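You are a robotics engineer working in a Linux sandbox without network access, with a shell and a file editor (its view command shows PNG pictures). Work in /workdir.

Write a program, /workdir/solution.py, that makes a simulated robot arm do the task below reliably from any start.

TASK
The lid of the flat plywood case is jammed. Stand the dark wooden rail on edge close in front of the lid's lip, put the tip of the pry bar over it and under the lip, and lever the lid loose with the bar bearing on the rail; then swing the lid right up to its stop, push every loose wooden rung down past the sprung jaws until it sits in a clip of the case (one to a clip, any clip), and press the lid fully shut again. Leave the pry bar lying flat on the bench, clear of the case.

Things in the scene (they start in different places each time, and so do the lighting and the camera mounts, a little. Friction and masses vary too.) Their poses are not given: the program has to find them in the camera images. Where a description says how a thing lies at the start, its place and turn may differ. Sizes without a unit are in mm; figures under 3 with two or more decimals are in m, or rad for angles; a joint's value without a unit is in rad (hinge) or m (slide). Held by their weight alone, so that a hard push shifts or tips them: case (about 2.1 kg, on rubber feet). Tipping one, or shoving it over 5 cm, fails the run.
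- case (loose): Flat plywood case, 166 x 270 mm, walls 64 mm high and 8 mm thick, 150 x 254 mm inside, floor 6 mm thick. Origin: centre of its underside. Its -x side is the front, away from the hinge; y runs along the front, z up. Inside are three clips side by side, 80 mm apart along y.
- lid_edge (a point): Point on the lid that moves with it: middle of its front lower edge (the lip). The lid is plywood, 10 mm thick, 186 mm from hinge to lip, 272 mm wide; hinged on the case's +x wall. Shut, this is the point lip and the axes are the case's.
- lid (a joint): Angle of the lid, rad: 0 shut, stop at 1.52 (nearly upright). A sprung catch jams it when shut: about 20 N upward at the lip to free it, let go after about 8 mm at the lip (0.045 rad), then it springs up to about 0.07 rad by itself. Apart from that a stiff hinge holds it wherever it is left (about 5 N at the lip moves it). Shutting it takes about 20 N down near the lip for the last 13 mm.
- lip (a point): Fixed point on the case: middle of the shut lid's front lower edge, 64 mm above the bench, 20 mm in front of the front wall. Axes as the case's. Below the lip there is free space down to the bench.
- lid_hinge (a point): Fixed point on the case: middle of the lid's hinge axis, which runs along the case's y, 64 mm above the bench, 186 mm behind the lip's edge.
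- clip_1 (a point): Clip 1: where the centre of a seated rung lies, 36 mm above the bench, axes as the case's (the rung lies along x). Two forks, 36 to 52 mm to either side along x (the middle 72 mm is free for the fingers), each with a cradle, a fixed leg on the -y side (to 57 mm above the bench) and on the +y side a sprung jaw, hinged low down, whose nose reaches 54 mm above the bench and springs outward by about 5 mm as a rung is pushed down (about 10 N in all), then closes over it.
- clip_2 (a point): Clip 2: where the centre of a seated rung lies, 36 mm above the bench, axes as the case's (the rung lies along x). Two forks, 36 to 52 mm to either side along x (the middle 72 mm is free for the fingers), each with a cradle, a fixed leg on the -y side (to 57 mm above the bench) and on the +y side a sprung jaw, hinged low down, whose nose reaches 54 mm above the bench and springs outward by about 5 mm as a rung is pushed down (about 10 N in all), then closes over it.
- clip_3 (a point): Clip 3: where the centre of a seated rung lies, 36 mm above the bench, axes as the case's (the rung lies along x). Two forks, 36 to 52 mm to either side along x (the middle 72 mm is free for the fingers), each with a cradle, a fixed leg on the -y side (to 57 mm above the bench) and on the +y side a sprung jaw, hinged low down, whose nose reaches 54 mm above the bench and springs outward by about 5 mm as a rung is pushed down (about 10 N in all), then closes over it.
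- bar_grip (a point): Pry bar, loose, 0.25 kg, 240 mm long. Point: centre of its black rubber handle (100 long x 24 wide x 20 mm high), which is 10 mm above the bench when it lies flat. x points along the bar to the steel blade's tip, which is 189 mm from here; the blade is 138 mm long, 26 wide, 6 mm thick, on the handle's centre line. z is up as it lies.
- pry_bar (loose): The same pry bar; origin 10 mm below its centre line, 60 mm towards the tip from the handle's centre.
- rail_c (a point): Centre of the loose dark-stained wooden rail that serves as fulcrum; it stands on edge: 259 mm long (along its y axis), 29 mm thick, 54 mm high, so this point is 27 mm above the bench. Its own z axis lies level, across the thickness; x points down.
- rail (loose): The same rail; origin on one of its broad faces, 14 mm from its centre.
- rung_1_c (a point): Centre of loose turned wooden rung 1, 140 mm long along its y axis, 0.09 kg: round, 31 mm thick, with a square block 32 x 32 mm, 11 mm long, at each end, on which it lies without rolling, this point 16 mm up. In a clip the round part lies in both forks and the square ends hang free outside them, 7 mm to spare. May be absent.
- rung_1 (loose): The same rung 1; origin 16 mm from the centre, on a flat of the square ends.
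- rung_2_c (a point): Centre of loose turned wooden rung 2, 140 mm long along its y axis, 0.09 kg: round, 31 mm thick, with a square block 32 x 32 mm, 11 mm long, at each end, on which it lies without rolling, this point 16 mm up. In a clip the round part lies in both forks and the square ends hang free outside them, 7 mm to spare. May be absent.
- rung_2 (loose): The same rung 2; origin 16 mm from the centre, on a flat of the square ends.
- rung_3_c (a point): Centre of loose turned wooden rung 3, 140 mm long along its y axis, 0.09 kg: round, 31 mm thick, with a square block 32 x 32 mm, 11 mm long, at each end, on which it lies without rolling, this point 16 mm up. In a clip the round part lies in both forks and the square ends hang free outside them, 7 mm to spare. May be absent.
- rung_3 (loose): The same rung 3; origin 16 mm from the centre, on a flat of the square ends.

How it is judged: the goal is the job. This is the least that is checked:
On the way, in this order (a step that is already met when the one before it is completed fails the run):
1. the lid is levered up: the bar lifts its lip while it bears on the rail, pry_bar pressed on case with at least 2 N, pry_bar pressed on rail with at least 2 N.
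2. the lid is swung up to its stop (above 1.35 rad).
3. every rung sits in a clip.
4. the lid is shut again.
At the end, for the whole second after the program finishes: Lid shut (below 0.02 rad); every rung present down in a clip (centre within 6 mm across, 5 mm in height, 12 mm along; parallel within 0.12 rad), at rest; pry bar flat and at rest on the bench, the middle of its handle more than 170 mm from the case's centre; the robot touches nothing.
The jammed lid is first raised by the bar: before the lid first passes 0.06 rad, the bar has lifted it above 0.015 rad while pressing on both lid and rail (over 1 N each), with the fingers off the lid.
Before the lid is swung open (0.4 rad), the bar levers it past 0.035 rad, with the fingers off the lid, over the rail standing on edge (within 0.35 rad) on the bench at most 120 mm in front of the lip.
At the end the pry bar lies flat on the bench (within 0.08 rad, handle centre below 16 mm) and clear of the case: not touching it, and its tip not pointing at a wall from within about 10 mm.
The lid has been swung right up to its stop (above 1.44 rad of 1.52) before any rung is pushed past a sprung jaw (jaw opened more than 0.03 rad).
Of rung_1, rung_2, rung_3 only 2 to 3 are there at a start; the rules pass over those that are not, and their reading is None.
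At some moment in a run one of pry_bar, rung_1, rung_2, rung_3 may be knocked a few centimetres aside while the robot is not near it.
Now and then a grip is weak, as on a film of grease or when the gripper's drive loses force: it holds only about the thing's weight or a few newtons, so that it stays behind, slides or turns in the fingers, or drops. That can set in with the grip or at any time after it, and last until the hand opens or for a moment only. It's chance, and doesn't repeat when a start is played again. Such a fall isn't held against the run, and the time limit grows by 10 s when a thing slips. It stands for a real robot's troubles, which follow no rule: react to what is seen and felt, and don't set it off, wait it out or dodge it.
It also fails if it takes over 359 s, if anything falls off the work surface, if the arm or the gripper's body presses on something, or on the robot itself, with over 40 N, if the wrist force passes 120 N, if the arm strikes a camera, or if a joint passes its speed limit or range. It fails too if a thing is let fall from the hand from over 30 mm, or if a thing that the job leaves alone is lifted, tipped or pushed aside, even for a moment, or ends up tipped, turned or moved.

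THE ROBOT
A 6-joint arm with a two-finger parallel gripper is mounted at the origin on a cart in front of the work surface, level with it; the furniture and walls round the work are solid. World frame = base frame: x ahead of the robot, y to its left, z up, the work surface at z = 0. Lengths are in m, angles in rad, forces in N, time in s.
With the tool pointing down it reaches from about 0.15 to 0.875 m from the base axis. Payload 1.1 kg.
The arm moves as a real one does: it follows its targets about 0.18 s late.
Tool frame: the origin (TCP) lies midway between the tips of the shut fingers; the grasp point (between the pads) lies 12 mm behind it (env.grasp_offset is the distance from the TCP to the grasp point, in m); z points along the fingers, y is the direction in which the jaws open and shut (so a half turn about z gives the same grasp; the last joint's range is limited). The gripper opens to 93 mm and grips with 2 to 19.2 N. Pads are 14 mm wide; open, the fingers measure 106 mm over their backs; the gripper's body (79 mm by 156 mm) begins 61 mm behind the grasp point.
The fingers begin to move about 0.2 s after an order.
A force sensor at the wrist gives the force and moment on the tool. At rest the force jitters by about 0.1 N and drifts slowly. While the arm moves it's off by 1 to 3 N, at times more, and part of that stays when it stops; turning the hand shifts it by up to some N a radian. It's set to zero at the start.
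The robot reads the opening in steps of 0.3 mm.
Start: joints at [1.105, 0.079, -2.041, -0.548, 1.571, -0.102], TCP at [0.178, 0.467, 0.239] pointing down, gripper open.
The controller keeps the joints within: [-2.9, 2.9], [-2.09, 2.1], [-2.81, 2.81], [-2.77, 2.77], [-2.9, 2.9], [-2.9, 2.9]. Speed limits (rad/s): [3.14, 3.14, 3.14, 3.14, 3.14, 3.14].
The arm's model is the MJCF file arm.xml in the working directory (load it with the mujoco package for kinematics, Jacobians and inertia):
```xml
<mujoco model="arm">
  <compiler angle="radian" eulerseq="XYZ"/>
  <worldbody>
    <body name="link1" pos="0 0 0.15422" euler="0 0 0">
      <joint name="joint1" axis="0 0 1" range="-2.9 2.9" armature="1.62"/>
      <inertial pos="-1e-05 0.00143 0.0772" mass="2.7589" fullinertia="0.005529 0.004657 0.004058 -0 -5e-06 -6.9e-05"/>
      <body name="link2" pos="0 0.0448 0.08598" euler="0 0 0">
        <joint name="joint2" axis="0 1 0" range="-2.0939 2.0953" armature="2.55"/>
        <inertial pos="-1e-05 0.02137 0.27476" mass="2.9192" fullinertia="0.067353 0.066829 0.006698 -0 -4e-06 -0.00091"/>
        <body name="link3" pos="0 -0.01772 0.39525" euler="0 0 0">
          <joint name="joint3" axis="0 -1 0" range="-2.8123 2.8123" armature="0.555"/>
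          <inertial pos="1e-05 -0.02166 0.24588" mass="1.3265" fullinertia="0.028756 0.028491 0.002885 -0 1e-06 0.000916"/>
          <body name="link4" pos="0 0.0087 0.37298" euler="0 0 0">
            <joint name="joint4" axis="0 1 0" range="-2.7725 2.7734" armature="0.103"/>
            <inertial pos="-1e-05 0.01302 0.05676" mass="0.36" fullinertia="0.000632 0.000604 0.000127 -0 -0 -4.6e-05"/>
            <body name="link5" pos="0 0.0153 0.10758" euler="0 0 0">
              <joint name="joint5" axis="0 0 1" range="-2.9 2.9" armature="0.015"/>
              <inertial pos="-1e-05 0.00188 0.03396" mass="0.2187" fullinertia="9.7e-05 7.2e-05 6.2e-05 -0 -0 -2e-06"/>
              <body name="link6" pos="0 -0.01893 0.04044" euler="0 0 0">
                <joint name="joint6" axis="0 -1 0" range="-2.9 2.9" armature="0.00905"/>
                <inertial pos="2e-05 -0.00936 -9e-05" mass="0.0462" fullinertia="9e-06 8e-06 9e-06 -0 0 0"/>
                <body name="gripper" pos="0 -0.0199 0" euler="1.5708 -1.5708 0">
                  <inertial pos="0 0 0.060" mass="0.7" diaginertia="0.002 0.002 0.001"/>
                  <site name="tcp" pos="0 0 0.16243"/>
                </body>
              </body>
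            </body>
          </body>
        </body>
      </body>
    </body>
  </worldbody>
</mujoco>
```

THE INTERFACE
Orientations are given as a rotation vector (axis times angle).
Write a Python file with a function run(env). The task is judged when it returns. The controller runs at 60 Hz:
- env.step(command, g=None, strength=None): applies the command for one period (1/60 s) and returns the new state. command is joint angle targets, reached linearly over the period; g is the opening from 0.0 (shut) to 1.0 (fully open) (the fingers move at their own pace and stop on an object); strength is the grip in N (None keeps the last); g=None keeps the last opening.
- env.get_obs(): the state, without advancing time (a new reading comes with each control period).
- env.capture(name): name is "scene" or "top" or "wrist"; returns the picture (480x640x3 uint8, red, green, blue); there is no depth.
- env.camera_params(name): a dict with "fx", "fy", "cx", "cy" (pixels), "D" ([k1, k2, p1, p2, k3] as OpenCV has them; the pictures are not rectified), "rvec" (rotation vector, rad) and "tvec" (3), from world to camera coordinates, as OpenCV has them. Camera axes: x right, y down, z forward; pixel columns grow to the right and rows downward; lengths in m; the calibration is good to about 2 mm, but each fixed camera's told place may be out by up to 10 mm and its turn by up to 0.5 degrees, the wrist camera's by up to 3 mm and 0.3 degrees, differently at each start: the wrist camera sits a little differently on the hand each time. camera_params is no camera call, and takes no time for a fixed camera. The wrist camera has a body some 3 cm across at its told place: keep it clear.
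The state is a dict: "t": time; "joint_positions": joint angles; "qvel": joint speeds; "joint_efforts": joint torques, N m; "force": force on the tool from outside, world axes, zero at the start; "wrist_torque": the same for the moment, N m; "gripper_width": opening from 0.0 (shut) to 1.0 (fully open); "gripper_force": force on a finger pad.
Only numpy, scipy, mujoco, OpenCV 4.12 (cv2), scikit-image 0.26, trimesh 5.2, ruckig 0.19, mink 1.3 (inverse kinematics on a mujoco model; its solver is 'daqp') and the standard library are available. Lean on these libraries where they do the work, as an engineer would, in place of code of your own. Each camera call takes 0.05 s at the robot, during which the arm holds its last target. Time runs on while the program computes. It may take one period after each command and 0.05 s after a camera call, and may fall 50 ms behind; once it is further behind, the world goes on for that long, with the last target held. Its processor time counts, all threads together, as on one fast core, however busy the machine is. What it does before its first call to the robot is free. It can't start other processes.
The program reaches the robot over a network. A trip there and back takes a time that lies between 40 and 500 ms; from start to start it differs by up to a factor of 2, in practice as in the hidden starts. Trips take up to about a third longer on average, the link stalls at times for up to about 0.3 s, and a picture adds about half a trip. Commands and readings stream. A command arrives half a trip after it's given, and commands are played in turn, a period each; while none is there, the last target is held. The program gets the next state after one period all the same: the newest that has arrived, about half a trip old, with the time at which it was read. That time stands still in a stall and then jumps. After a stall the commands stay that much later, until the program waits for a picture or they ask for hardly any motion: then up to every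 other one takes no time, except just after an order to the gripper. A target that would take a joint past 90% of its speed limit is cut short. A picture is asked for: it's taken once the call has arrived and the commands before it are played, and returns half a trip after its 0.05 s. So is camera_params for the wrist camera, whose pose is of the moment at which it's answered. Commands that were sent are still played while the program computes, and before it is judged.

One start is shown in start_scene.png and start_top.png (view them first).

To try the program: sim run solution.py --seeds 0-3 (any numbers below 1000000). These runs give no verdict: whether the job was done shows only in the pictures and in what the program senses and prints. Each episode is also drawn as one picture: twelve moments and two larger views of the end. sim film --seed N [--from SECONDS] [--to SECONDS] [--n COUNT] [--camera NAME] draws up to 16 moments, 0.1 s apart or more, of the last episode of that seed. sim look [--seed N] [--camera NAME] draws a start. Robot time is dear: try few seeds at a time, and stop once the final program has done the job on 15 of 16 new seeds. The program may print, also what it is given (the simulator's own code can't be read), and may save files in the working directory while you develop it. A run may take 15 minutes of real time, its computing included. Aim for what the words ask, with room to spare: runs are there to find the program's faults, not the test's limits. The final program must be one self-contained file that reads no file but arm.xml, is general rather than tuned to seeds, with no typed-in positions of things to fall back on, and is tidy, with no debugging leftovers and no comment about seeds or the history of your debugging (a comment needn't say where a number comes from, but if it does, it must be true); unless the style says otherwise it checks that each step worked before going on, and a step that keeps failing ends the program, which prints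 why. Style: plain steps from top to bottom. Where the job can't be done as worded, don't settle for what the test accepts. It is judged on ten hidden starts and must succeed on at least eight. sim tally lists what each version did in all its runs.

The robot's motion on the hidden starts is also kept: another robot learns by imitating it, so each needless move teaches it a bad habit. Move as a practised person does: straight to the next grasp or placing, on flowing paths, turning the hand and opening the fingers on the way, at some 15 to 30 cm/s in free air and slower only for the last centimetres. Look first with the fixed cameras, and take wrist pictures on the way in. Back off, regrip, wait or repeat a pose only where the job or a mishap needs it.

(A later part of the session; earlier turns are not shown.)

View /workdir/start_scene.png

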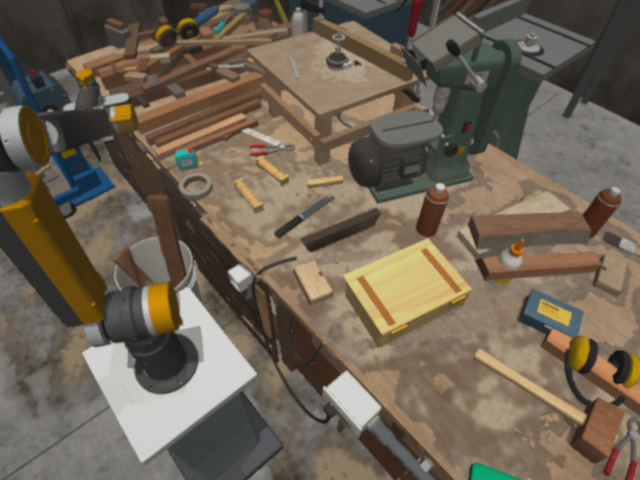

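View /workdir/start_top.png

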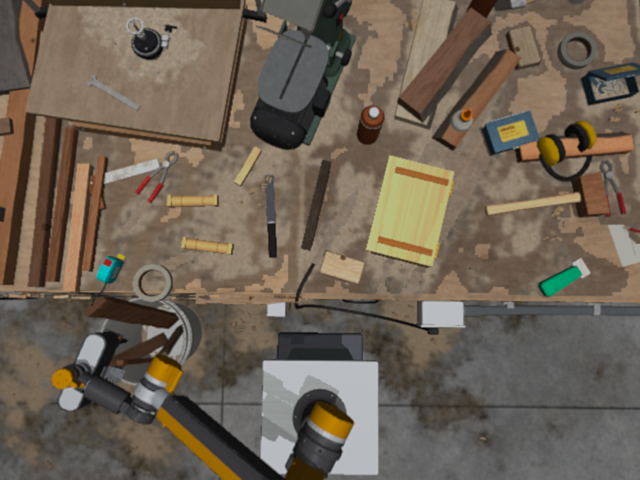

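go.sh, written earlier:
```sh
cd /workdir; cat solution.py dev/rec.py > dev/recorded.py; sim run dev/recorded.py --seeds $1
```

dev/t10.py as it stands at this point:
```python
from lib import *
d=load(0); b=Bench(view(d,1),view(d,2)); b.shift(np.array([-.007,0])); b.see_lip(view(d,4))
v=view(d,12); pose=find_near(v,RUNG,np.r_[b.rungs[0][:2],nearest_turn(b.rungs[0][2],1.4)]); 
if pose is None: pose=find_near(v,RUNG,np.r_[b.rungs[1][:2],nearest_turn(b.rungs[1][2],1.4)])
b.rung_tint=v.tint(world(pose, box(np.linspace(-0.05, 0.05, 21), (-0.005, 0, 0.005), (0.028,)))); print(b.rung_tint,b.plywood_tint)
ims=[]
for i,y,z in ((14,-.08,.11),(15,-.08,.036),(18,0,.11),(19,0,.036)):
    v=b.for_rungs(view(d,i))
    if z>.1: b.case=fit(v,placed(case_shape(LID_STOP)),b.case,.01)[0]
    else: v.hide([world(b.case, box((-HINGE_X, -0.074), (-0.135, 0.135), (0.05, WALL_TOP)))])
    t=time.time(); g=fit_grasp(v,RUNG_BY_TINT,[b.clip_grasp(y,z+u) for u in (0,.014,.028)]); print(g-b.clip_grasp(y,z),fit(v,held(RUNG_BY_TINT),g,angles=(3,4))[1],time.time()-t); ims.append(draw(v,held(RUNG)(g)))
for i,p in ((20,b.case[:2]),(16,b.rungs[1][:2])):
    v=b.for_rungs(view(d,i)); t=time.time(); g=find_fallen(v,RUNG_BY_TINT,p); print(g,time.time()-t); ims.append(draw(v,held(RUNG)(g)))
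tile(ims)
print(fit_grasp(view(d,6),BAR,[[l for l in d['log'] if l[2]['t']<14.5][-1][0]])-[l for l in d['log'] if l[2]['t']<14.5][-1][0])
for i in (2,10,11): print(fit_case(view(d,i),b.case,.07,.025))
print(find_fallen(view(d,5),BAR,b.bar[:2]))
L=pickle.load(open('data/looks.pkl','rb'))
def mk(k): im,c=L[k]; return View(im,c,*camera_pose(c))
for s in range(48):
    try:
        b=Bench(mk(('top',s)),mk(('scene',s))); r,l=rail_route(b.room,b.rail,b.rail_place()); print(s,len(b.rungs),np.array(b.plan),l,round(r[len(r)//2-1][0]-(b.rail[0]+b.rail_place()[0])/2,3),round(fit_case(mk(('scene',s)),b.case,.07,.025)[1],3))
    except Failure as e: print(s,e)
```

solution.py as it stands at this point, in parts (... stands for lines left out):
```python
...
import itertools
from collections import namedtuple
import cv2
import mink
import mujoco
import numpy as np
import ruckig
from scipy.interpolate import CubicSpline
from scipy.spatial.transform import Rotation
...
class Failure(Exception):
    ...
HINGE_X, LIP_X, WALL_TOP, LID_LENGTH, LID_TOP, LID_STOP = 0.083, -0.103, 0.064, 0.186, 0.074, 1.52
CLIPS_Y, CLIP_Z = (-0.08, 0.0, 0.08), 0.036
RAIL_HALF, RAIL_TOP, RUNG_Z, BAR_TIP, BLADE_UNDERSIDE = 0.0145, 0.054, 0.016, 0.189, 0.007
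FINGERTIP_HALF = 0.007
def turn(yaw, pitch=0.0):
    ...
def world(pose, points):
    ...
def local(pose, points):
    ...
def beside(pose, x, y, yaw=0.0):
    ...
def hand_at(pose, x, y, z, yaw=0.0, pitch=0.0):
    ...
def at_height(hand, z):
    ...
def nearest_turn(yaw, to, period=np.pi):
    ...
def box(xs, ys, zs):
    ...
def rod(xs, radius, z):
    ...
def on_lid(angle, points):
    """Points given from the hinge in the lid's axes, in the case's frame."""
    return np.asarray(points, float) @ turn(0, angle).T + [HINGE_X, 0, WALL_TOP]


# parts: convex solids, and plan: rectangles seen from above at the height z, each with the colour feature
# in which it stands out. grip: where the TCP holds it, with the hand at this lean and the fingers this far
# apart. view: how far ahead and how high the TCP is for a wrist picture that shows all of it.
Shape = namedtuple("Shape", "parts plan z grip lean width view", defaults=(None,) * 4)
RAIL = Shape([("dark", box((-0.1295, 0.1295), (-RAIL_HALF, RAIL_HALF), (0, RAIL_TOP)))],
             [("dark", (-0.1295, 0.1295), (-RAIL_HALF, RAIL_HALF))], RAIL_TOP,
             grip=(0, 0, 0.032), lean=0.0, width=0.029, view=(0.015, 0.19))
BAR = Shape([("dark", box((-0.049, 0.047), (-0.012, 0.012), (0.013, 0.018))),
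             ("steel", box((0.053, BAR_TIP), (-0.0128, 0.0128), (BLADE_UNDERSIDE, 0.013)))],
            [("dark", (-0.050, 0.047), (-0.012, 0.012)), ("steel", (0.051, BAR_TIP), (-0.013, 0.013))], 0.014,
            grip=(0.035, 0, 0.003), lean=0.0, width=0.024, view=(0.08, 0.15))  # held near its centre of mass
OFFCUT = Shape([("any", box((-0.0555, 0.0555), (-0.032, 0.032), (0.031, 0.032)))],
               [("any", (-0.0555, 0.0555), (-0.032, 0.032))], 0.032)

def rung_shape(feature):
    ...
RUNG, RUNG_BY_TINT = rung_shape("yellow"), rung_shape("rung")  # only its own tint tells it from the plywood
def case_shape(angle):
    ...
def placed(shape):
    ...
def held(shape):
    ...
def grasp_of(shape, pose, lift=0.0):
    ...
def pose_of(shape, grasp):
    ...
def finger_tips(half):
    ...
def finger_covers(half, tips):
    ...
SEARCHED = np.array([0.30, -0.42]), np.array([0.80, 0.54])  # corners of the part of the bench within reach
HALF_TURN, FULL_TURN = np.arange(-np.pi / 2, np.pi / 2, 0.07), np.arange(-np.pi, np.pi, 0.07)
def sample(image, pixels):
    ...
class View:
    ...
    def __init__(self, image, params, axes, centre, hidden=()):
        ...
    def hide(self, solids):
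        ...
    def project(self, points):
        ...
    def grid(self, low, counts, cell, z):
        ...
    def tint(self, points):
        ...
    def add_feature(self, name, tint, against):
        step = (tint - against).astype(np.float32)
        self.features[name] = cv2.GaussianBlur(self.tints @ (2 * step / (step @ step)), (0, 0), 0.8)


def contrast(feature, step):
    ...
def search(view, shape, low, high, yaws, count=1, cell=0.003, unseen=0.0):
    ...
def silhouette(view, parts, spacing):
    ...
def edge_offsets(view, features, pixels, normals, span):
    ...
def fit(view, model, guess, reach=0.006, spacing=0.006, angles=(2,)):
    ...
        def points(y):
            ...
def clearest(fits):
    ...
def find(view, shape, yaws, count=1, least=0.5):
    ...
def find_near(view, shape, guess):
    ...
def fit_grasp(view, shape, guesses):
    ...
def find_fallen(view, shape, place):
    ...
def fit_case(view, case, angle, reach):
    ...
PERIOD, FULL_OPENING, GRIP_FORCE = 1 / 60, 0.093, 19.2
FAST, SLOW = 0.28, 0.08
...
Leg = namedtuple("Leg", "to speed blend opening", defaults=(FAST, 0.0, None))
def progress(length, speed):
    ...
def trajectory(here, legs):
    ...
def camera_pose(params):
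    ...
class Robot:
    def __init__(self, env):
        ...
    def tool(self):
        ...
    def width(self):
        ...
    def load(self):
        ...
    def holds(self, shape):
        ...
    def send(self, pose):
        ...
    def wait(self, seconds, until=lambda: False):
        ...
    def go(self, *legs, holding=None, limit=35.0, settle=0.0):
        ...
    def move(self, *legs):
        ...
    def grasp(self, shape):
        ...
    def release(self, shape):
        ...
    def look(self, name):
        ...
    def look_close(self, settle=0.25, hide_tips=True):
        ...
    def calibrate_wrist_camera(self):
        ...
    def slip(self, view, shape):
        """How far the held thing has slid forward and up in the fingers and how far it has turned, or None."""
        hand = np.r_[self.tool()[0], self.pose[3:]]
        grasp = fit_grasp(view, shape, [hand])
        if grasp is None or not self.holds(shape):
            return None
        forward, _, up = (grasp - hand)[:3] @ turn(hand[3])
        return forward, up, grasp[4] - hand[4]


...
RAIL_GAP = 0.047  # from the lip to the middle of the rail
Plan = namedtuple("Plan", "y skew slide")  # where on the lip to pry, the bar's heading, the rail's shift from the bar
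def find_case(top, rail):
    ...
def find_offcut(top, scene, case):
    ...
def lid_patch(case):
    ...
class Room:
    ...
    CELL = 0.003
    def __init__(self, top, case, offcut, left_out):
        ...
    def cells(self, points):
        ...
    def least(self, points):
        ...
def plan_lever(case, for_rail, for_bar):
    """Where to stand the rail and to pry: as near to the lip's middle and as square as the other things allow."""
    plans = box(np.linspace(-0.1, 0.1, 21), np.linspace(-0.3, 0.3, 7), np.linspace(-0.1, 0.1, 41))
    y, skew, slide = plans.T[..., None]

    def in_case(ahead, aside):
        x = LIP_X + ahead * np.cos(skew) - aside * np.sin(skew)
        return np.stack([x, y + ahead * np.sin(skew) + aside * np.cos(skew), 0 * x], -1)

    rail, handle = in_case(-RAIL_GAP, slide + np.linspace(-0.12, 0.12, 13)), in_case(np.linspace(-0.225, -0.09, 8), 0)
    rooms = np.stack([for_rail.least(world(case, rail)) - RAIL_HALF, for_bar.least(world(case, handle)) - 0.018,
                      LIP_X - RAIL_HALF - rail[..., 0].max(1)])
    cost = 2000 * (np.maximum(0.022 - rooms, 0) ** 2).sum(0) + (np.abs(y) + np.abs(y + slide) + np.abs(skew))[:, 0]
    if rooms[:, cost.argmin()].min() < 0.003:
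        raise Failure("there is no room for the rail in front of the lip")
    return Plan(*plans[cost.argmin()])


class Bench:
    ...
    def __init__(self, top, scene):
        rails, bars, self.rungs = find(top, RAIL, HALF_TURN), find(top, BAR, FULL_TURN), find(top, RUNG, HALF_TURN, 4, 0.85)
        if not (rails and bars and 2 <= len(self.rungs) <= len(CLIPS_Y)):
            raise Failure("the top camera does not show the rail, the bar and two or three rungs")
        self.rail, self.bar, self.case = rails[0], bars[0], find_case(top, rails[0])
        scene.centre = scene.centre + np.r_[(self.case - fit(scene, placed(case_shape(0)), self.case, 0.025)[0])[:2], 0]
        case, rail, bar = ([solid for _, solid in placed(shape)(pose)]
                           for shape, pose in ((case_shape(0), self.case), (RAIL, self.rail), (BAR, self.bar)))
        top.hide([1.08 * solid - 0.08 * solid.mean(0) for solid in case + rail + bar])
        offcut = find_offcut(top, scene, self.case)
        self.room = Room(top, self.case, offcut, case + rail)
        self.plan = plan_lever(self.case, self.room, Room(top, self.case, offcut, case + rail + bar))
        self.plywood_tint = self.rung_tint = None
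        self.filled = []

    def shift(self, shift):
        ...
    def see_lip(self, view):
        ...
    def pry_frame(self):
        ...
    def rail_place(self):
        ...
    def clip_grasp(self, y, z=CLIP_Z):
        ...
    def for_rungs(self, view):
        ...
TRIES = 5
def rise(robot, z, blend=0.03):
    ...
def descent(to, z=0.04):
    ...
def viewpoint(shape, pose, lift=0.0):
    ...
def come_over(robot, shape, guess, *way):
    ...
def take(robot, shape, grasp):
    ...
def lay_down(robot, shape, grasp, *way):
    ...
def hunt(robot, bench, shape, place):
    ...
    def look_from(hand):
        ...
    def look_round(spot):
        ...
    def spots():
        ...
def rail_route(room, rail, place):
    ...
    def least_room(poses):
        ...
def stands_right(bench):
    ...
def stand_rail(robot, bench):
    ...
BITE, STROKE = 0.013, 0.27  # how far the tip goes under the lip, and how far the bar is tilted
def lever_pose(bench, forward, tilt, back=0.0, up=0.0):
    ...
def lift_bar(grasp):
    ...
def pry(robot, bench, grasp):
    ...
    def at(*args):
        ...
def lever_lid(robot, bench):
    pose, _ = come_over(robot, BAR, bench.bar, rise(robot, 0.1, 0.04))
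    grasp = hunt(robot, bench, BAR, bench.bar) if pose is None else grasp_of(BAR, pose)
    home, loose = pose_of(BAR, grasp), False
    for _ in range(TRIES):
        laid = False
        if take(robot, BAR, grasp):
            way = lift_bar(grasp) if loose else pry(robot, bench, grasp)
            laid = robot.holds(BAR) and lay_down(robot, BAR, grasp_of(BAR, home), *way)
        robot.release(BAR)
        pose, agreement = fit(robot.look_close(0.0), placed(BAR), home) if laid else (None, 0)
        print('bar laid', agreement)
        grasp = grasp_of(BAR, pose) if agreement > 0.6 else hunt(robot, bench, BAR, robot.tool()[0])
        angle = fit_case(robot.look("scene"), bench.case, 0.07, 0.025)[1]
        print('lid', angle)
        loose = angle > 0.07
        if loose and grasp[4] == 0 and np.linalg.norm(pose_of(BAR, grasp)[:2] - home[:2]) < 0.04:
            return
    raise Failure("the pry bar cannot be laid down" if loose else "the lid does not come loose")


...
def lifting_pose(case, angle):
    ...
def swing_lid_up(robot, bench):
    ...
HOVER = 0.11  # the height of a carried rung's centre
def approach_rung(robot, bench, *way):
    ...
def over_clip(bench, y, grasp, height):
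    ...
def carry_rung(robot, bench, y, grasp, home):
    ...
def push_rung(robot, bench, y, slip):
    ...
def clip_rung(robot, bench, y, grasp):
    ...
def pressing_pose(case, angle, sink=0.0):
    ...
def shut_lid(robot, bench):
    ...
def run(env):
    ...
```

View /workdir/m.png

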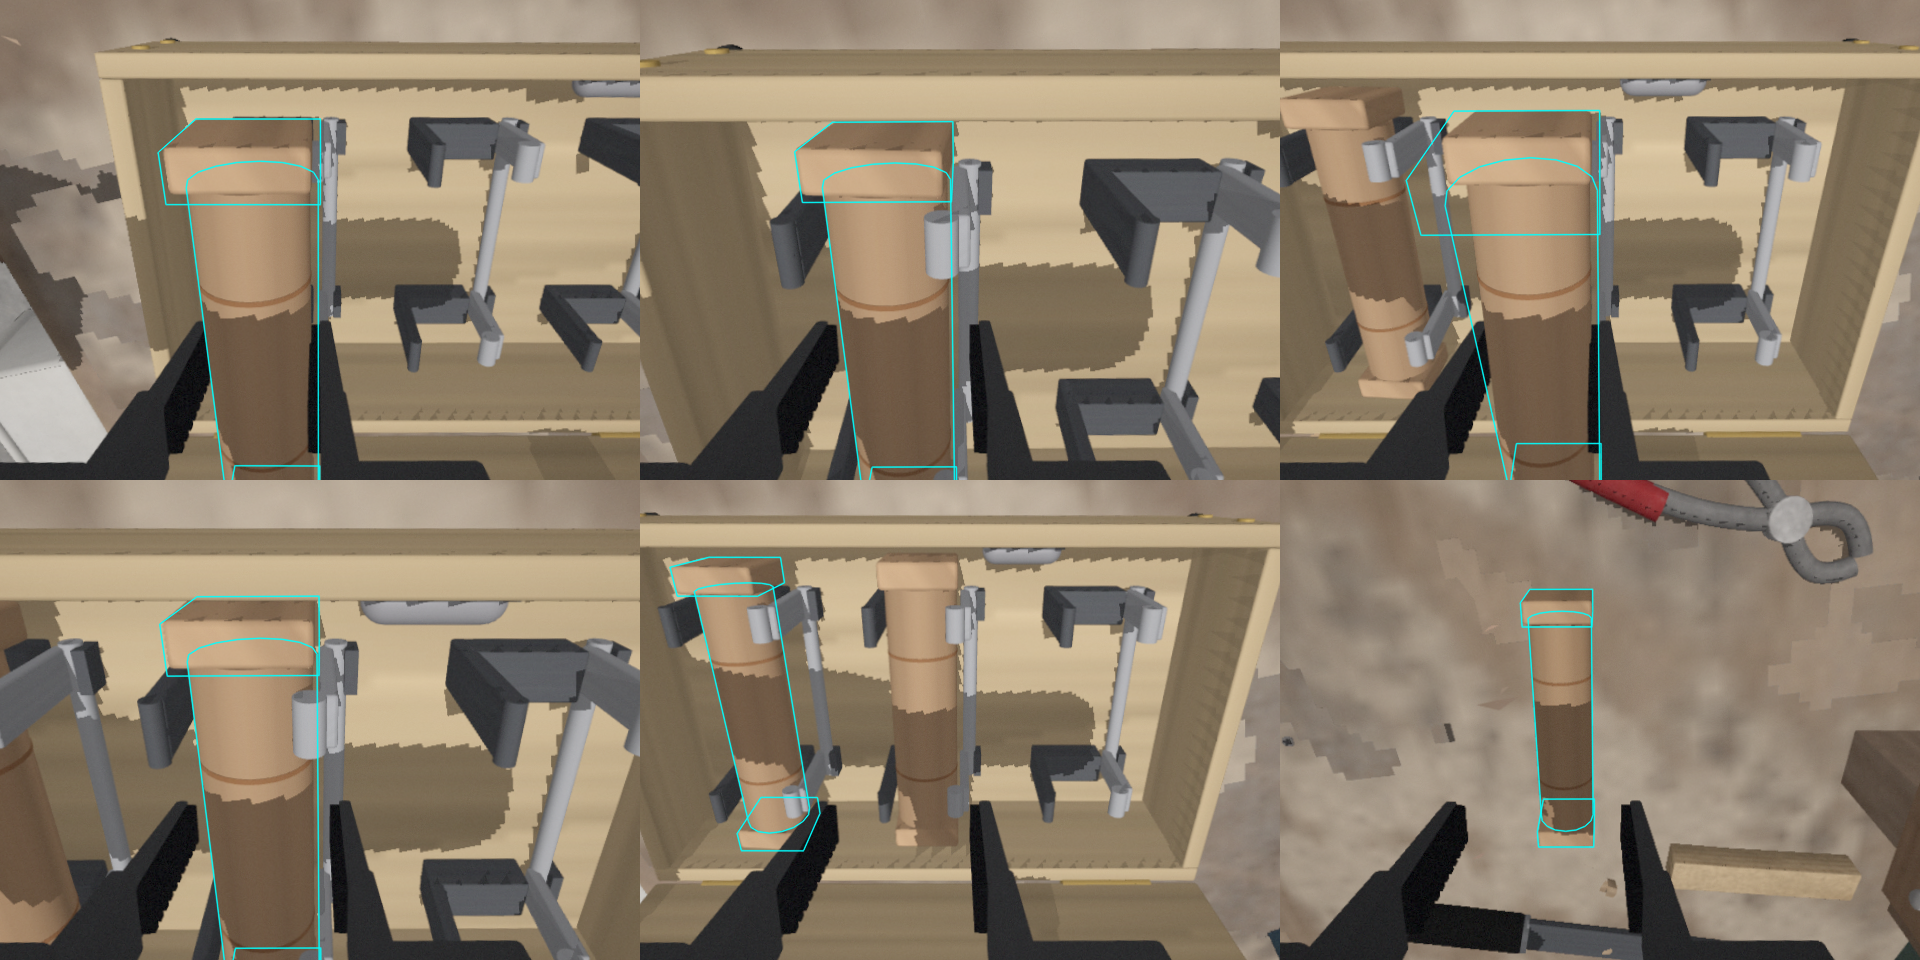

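```bash
cd /workdir; python - <<'E'
s=open('/workdir/solution.py').read()
s=s.replace('''        step = (tint - against).astype(np.float32)
        self.features[name] = cv2.GaussianBlur(self.tints @ (2 * step / (step @ step)), (0, 0), 0.8)
''','''        """A feature that is high for one tint and low for another, and for anything greyer."""
        step = tint - against
        share = cv2.GaussianBlur((self.tints - against) @ (step / (step @ step)), (0, 0), 0.8)
        self.features[name] = 3 * np.clip(share, 0.2, 0.8)
''')
s=s.replace('''        hand = np.r_[self.tool()[0], self.pose[3:]]
        grasp = fit_grasp(view, shape, [hand])
        if grasp is None or not self.holds(shape):
            return None
        forward, _, up = (grasp - hand)[:3] @ turn(hand[3])
        return forward, up, grasp[4] - hand[4]
''','''        hand = np.r_[self.tool()[0], self.pose[3:]]
        slip, agreement = fit(view, lambda x: held(shape)(hand + np.r_[turn(hand[3]) @ [x[0], 0, x[1]], 0, x[2]]), np.zeros(3), 0.012)
        return slip if agreement > 0.6 and self.holds(shape) else None
''')
s=s.replace('''        scene.centre = scene.centre + np.r_[(self.case - fit(scene, placed(case_shape(0)), self.case, 0.025)[0])[:2], 0]
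''','''        self.case_in_scene, self.shut_in_scene = fit_case(scene, self.case, 0.0, 0.025)  # with that camera's errors
        scene.centre = scene.centre + np.r_[(self.case - fit(scene, placed(case_shape(0)), self.case_in_scene)[0])[:2], 0]
''')
s=s.replace('''fit_case(robot.look("scene"), bench.case, 0.07, 0.025)[1]''','''fit_case(robot.look("scene"), bench.case_in_scene, 0.07, 0.02)[1] - bench.shut_in_scene''')
open('/workdir/solution.py','w').write(s)
E
sed -i '/^L=pickle/,$d' dev/t10.py; cat >> dev/t10.py <<'E'
for i,y in ((14,-.08),(18,0)):
    v=b.for_rungs(view(d,i)); hand=np.r_[fk(d['pics'][i][3]['joint_positions'])[0],[l for l in d['log'] if l[2]['t']<d['pics'][i][3]['t']][-1][0][3:]]
    for off in ([0,0,0],[.008,0,0],[-.008,0,0],[0,.008,0],[0,0,.15]):
        r=fit(v, lambda x: held(RUNG_BY_TINT)(hand + np.r_[turn(hand[3]) @ [x[0], 0, x[1]], 0, x[2]]), off, 0.012); print(r)
hand=np.r_[fk(d['pics'][6][3]['joint_positions'])[0],[l for l in d['log'] if l[2]['t']<14.5][-1][0][3:]]
for off in ([0,0,0],[.008,0,0],[-.008,0,0],[0,.008,0],[0,0,.15]):
    print('bar',fit(view(d,6), lambda x: held(BAR)(hand + np.r_[turn(hand[3]) @ [x[0], 0, x[1]], 0, x[2]]), off, 0.012))
L=pickle.load(open('data/looks.pkl','rb'))
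def mk(k): im,c=L[k]; return View(im,c,*camera_pose(c))
def pl(case,A,B):
    global G; G=(case,A,B); return Plan(0,0,0)
solution.plan_lever=pl; b=Bench(mk(('top',10)),mk(('scene',10))); case,A,B=G; res=[]
for y in np.arange(-.11,.111,.01):
  for sk in np.arange(-.5,.51,.05):
    for sl in np.arange(-.11,.111,.005):
      b.plan=Plan(y,sk,sl); P=world(b.rail_place(),box(np.linspace(-.12,.12,13),(0,),(0,))); H=world(b.pry_frame(),box(np.linspace(-.225,-.09,8),(0,),(0,)))
      r=(A.least(P[None])[0]-RAIL_HALF,B.least(H[None])[0]-.018,LIP_X-RAIL_HALF-local(case,P)[:,0].max()); res.append((min(r),y,sk,sl,*r))
res=np.array(res); print(res[np.argsort(-res[:,0])[:3]]); 
for m in (.3,.35,.4): r=res[abs(res[:,2])<m+.01]; print(r[r[:,0].argmax()])
E
python dev/t10.py
```

View /workdir/m.png

```text
lip [0.0004 0.0014 0.0061] 1.0 [-0.0376  0.1993  0.2714]
[0.206  0.2361] [0.1015 0.2006]
[-0.0021 -0.0009 -0.001  -0.0012 -0.0101] 1.0 0.07163095474243164
[-0.0007 -0.0031  0.0006  0.0046  0.0154] 0.9037390065747638 0.10239005088806152
[ 0.001   0.0003 -0.0012 -0.0055 -0.0152] 1.0 0.09366226196289062
[ 0.0005 -0.0019  0.0006  0.0022  0.0136] 0.9090909090909091 0.07226133346557617
[ 0.5514 -0.2419  0.0258 -1.8174  0.202 ] 0.4537386894226074
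[ 0.5818  0.362   0.0019 -1.6964  0.1814] 0.48776841163635254
[-0.0001  0.0006 -0.0032  0.0037 -0.0163]
(array([ 0.5516, -0.2426, -1.821 ]), np.float64(-0.000774141874916193))
(array([ 0.5513, -0.2422, -1.8213]), np.float64(0.10221862591626692))
(array([ 0.5512, -0.2422, -1.8214]), np.float64(0.10185757126525014))
[ 0.5121  0.2064  0.0004 -0.2897 -0.0173]
(array([-0.0024,  0.0004,  0.0046]), np.float64(1.0))
(array([-0.0024,  0.0004,  0.0044]), np.float64(1.0))
(array([-0.0024,  0.0004,  0.0045]), np.float64(1.0))
(array([-0.0024,  0.0004,  0.0047]), np.float64(1.0))
(array([-0.0024,  0.0004,  0.0045]), np.float64(1.0))
(array([-0.0004,  0.0001, -0.0002]), np.float64(1.0))
(array([-0.0004,  0.0001, -0.0002]), np.float64(1.0))
(array([-0.0004,  0.0001, -0.0002]), np.float64(1.0))
(array([-0.0004,  0.0001, -0.0002]), np.float64(1.0))
(array([-0.0004,  0.0001, -0.0001]), np.float64(1.0))
bar (array([ 0.0011, -0.0023, -0.0339]), np.float64(0.8809523809523809))
bar (array([ 0.001 , -0.0025, -0.0368]), np.float64(0.8809523809523809))
bar (array([ 0.0011, -0.0023, -0.0335]), np.float64(0.8809523809523809))
bar (array([ 0.001 , -0.0026, -0.0369]), np.float64(0.8809523809523809))
bar (array([ 0.0011, -0.0023, -0.0336]), np.float64(0.8809523809523809))
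[[0.0191 0.05   0.5    0.11   0.0235 0.0191 0.022 ]
 [0.0191 0.05   0.5    0.105  0.0227 0.0191 0.0196]
 [0.0189 0.06   0.5    0.105  0.0189 0.0273 0.0196]]
[ 0.0031  0.11   -0.3    -0.035   0.0031  0.0045  0.0053]
[0.0058 0.03   0.35   0.11   0.0058 0.0223 0.0262]
[0.0132 0.03   0.4    0.11   0.0132 0.0171 0.0249]
```

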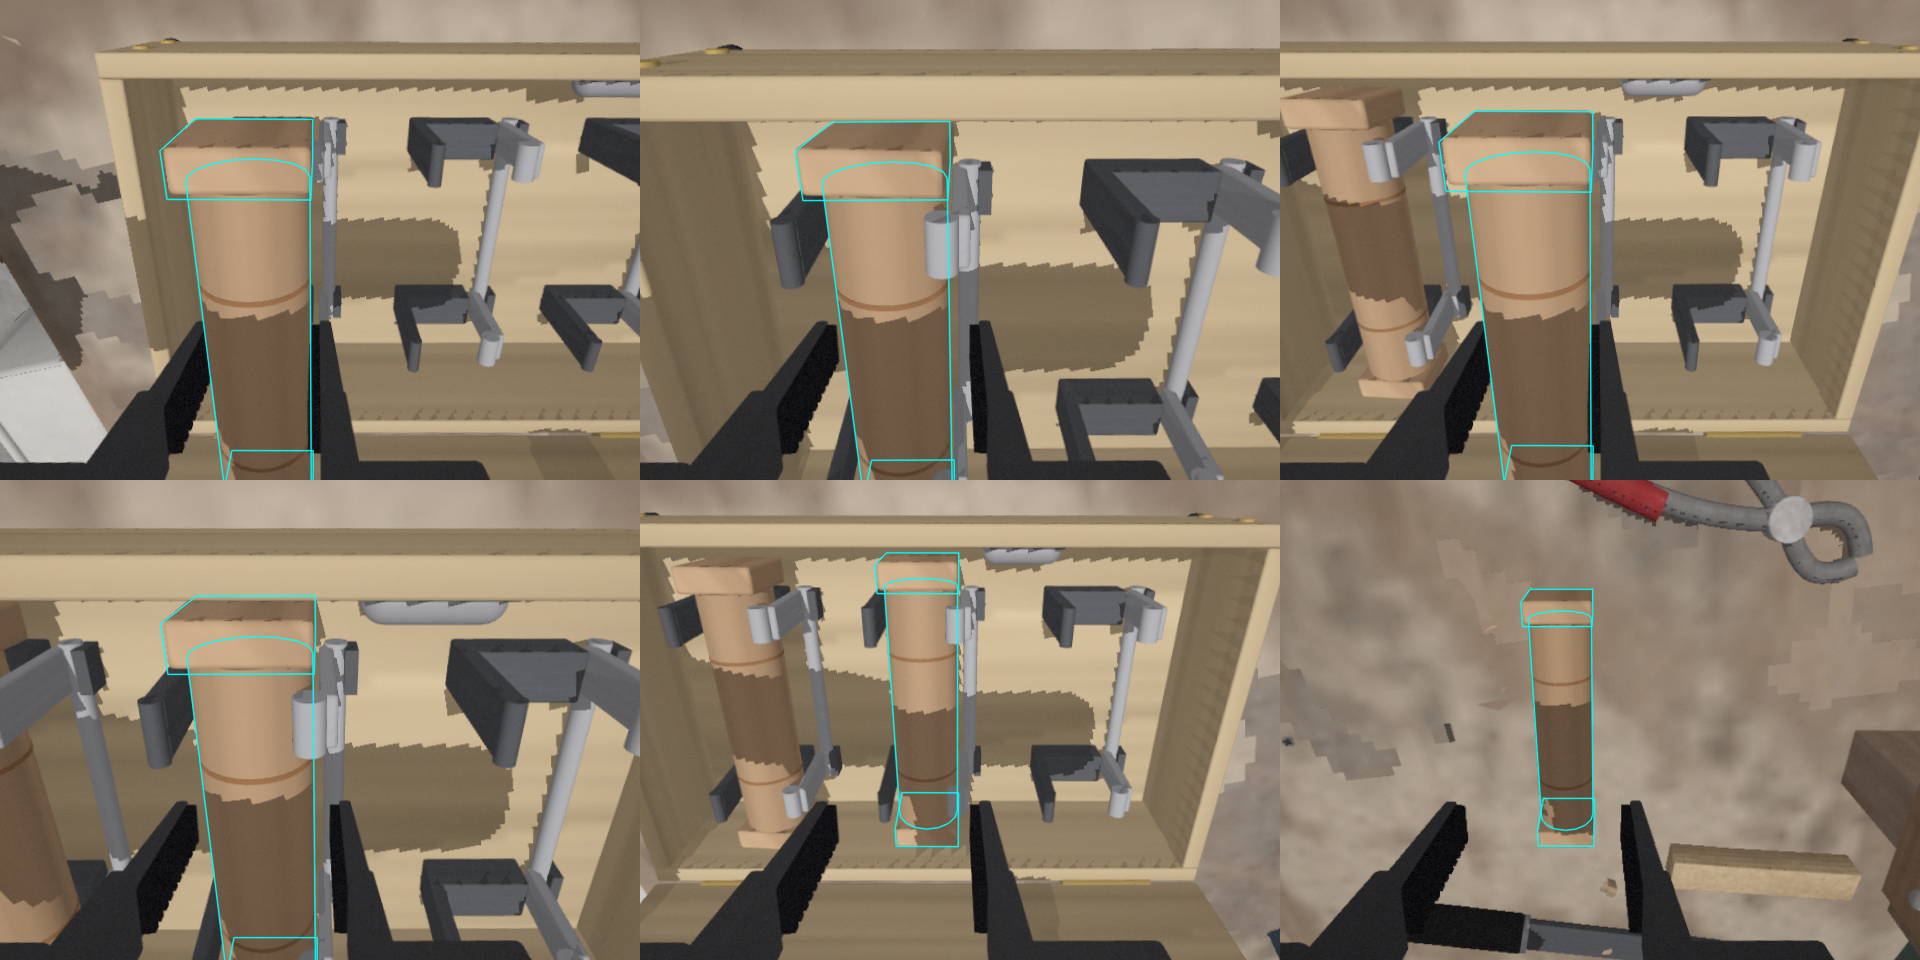

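```bash
cd /workdir; python - <<'E'
s=open('/workdir/solution.py').read()
s=s.replace('''        slip, agreement = fit(view, lambda x: held(shape)(hand + np.r_[turn(hand[3]) @ [x[0], 0, x[1]], 0, x[2]]), np.zeros(3), 0.012)
        return slip if agreement > 0.6 and self.holds(shape) else None
''','''        grasp = fit_grasp(view, shape, [hand])
        if grasp is None or not self.holds(shape):
            return None
        forward, _, up = (grasp - hand)[:3] @ turn(hand[3])
        return forward, up, grasp[4] - hand[4]
''')
s=s.replace("(-0.0128, 0.0128)","(-0.0126, 0.0126)")
s=s.replace("np.linspace(-0.3, 0.3, 7), np.linspace(-0.1, 0.1, 41))","np.linspace(-0.5, 0.5, 11), np.linspace(-0.105, 0.105, 43))")
s=s.replace("(np.abs(y) + np.abs(y + slide) + np.abs(skew))[:, 0]","(np.abs(y) + np.abs(y + slide) + 0.5 * np.abs(skew))[:, 0]")
open('/workdir/solution.py','w').write(s)
E
time sh dev/go.sh 1-4
```

```text
seed 1: ran (54.03 s, 0.61 s of it while the program computed)
  peaks (forces smoothed over 0.04 s; joint_speed as a share of its limit): {'wrist_N': 21.26, 'joint_speed': 0.65}
  printed:
    1.3 Plan(y=np.float64(0.0), skew=np.float64(0.0), slide=np.float64(0.06000000000000001)) [ 0.5625 -0.1603 -1.3462] 2
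    9.3 lip [-0.0022  0.0012 -0.0028] 1.0 [-0.0025  0.0002 -0.0004]
    15.2 bar slip [-0.0021 -0.0028 -0.0331]
    21.0 bar laid 0.9090909090909091
    21.2 lid 0.08955392429264576
    29.4 lid 1.5087619423287448
    34.4 rung slip [-0.0004 -0.0008 -0.0107]
    34.4 case [-0.0005  0.0016  0.0001] 1.0
    36.5 seat [ 0.0007 -0.0005  0.0006  0.0008  0.0074]
    44.5 rung slip [-0.0006 -0.0019 -0.0056]
    44.5 case [-0.0013 -0.0001  0.0004] 1.0
    46.7 seat [ 0.0003 -0.0009  0.0004  0.0044  0.0235]
    51.2 pressed 0.07373515346766263 [-6.7701  0.4836 10.6014]
    52.5 lid -0.0051666946677878895
    52.5 Done: 2 rungs are clipped in and the lid is shut.
    saved runs/2.pkl
seed 2: ran (98.27 s, 1.16 s of it while the program computed)
  peaks (forces smoothed over 0.04 s; joint_speed as a share of its limit): {'wrist_N': 6.95, 'joint_speed': 0.43}
  printed:
    1.5 Plan(y=np.float64(0.0), skew=np.float64(0.0), slide=np.float64(0.0)) [ 0.5556 -0.2791 -1.7783] 2
    9.1 lip [ 0.0006  0.0028 -0.0032] 1.0 [-0.      0.0004 -0.0132]
    16.1 bar slip [-0.0024 -0.0022 -0.0352]
    22.4 bar laid 0.9107142857142857
    22.8 lid 0.09318391280757528
    31.4 lid 1.5213002459713973
    36.6 rung slip None
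    40.7 seat None
    49.6 rung slip [0.0137 0.0393 0.1273]
    53.7 seat None
    62.8 rung slip [0.0149 0.0393 0.1225]
    66.9 seat None
    75.8 rung slip None
    79.9 seat None
    88.8 rung slip [0.0135 0.0397 0.1352]
    92.9 seat None
    96.7 Stopped: a rung does not go into its clip.
    saved runs/4.pkl
seed 3: ran (5.67 s, 0.54 s of it while the program computed)
  peaks (forces smoothed over 0.04 s; joint_speed as a share of its limit): {'wrist_N': 0.64, 'joint_speed': 0.19}
  printed:
    1.4 Plan(y=np.float64(0.0), skew=np.float64(0.0), slide=np.float64(0.0)) [ 0.5744 -0.2774 -1.527 ] 2
    4.3 Stopped: the rail is not standing where it was.
    saved runs/1.pkl
seed 4: stopped at 68.87 s: the arm or the gripper's body pressed on something with over 40 N (arm forearm on lid_c0) (68.87 s, 0.97 s of it while the program computed)
  peaks (forces smoothed over 0.04 s; joint_speed as a share of its limit): {'wrist_N': 10.42, 'joint_speed': 0.5}
  printed:
    1.6 Plan(y=np.float64(0.0), skew=np.float64(0.0), slide=np.float64(0.0)) [ 0.5631 -0.2206 -1.785 ] 3
    8.5 lip [-0.0004 -0.0021  0.0043] 1.0 [-0.      0.0005 -0.0153]
    15.0 bar slip [-0.0017 -0.0027 -0.038 ]
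    21.0 bar laid 0.9090909090909091
    21.3 lid 0.10605517030094551
    29.5 lid 1.5031331557720449
    34.6 rung slip [-0.0002  0.0002  0.0332]
    34.6 case [ 0.0001 -0.0014  0.0137] 1.0
    36.8 seat [-0.0015  0.0001  0.0013  0.0035  0.0144]
    45.4 rung slip [-0.001  -0.001  -0.0055]
    45.4 case [-0.0014  0.0004  0.0007] 1.0
    47.6 seat [ 0.0002 -0.0006  0.0011  0.0042  0.0186]
    53.6 seat None
    62.2 rung slip [-0.0003 -0.0022 -0.0093]
    62.3 case [ 0.001  -0.0001 -0.0014] 1.0
    64.5 seat [0.0043 0.0145 0.0011 0.0086 0.046 ]
    saved runs/3.pkl
seed 1 drawn, picture: /workdir/pics/film_9_1.png
seed 2 drawn, picture: /workdir/pics/film_9_2.png
seed 3 drawn, picture: /workdir/pics/film_9_3.png
seed 4 drawn, picture: /workdir/pics/film_9_4.png
4 run

real	4m35.171s
user	0m0.064s
sys	0m0.037s
```

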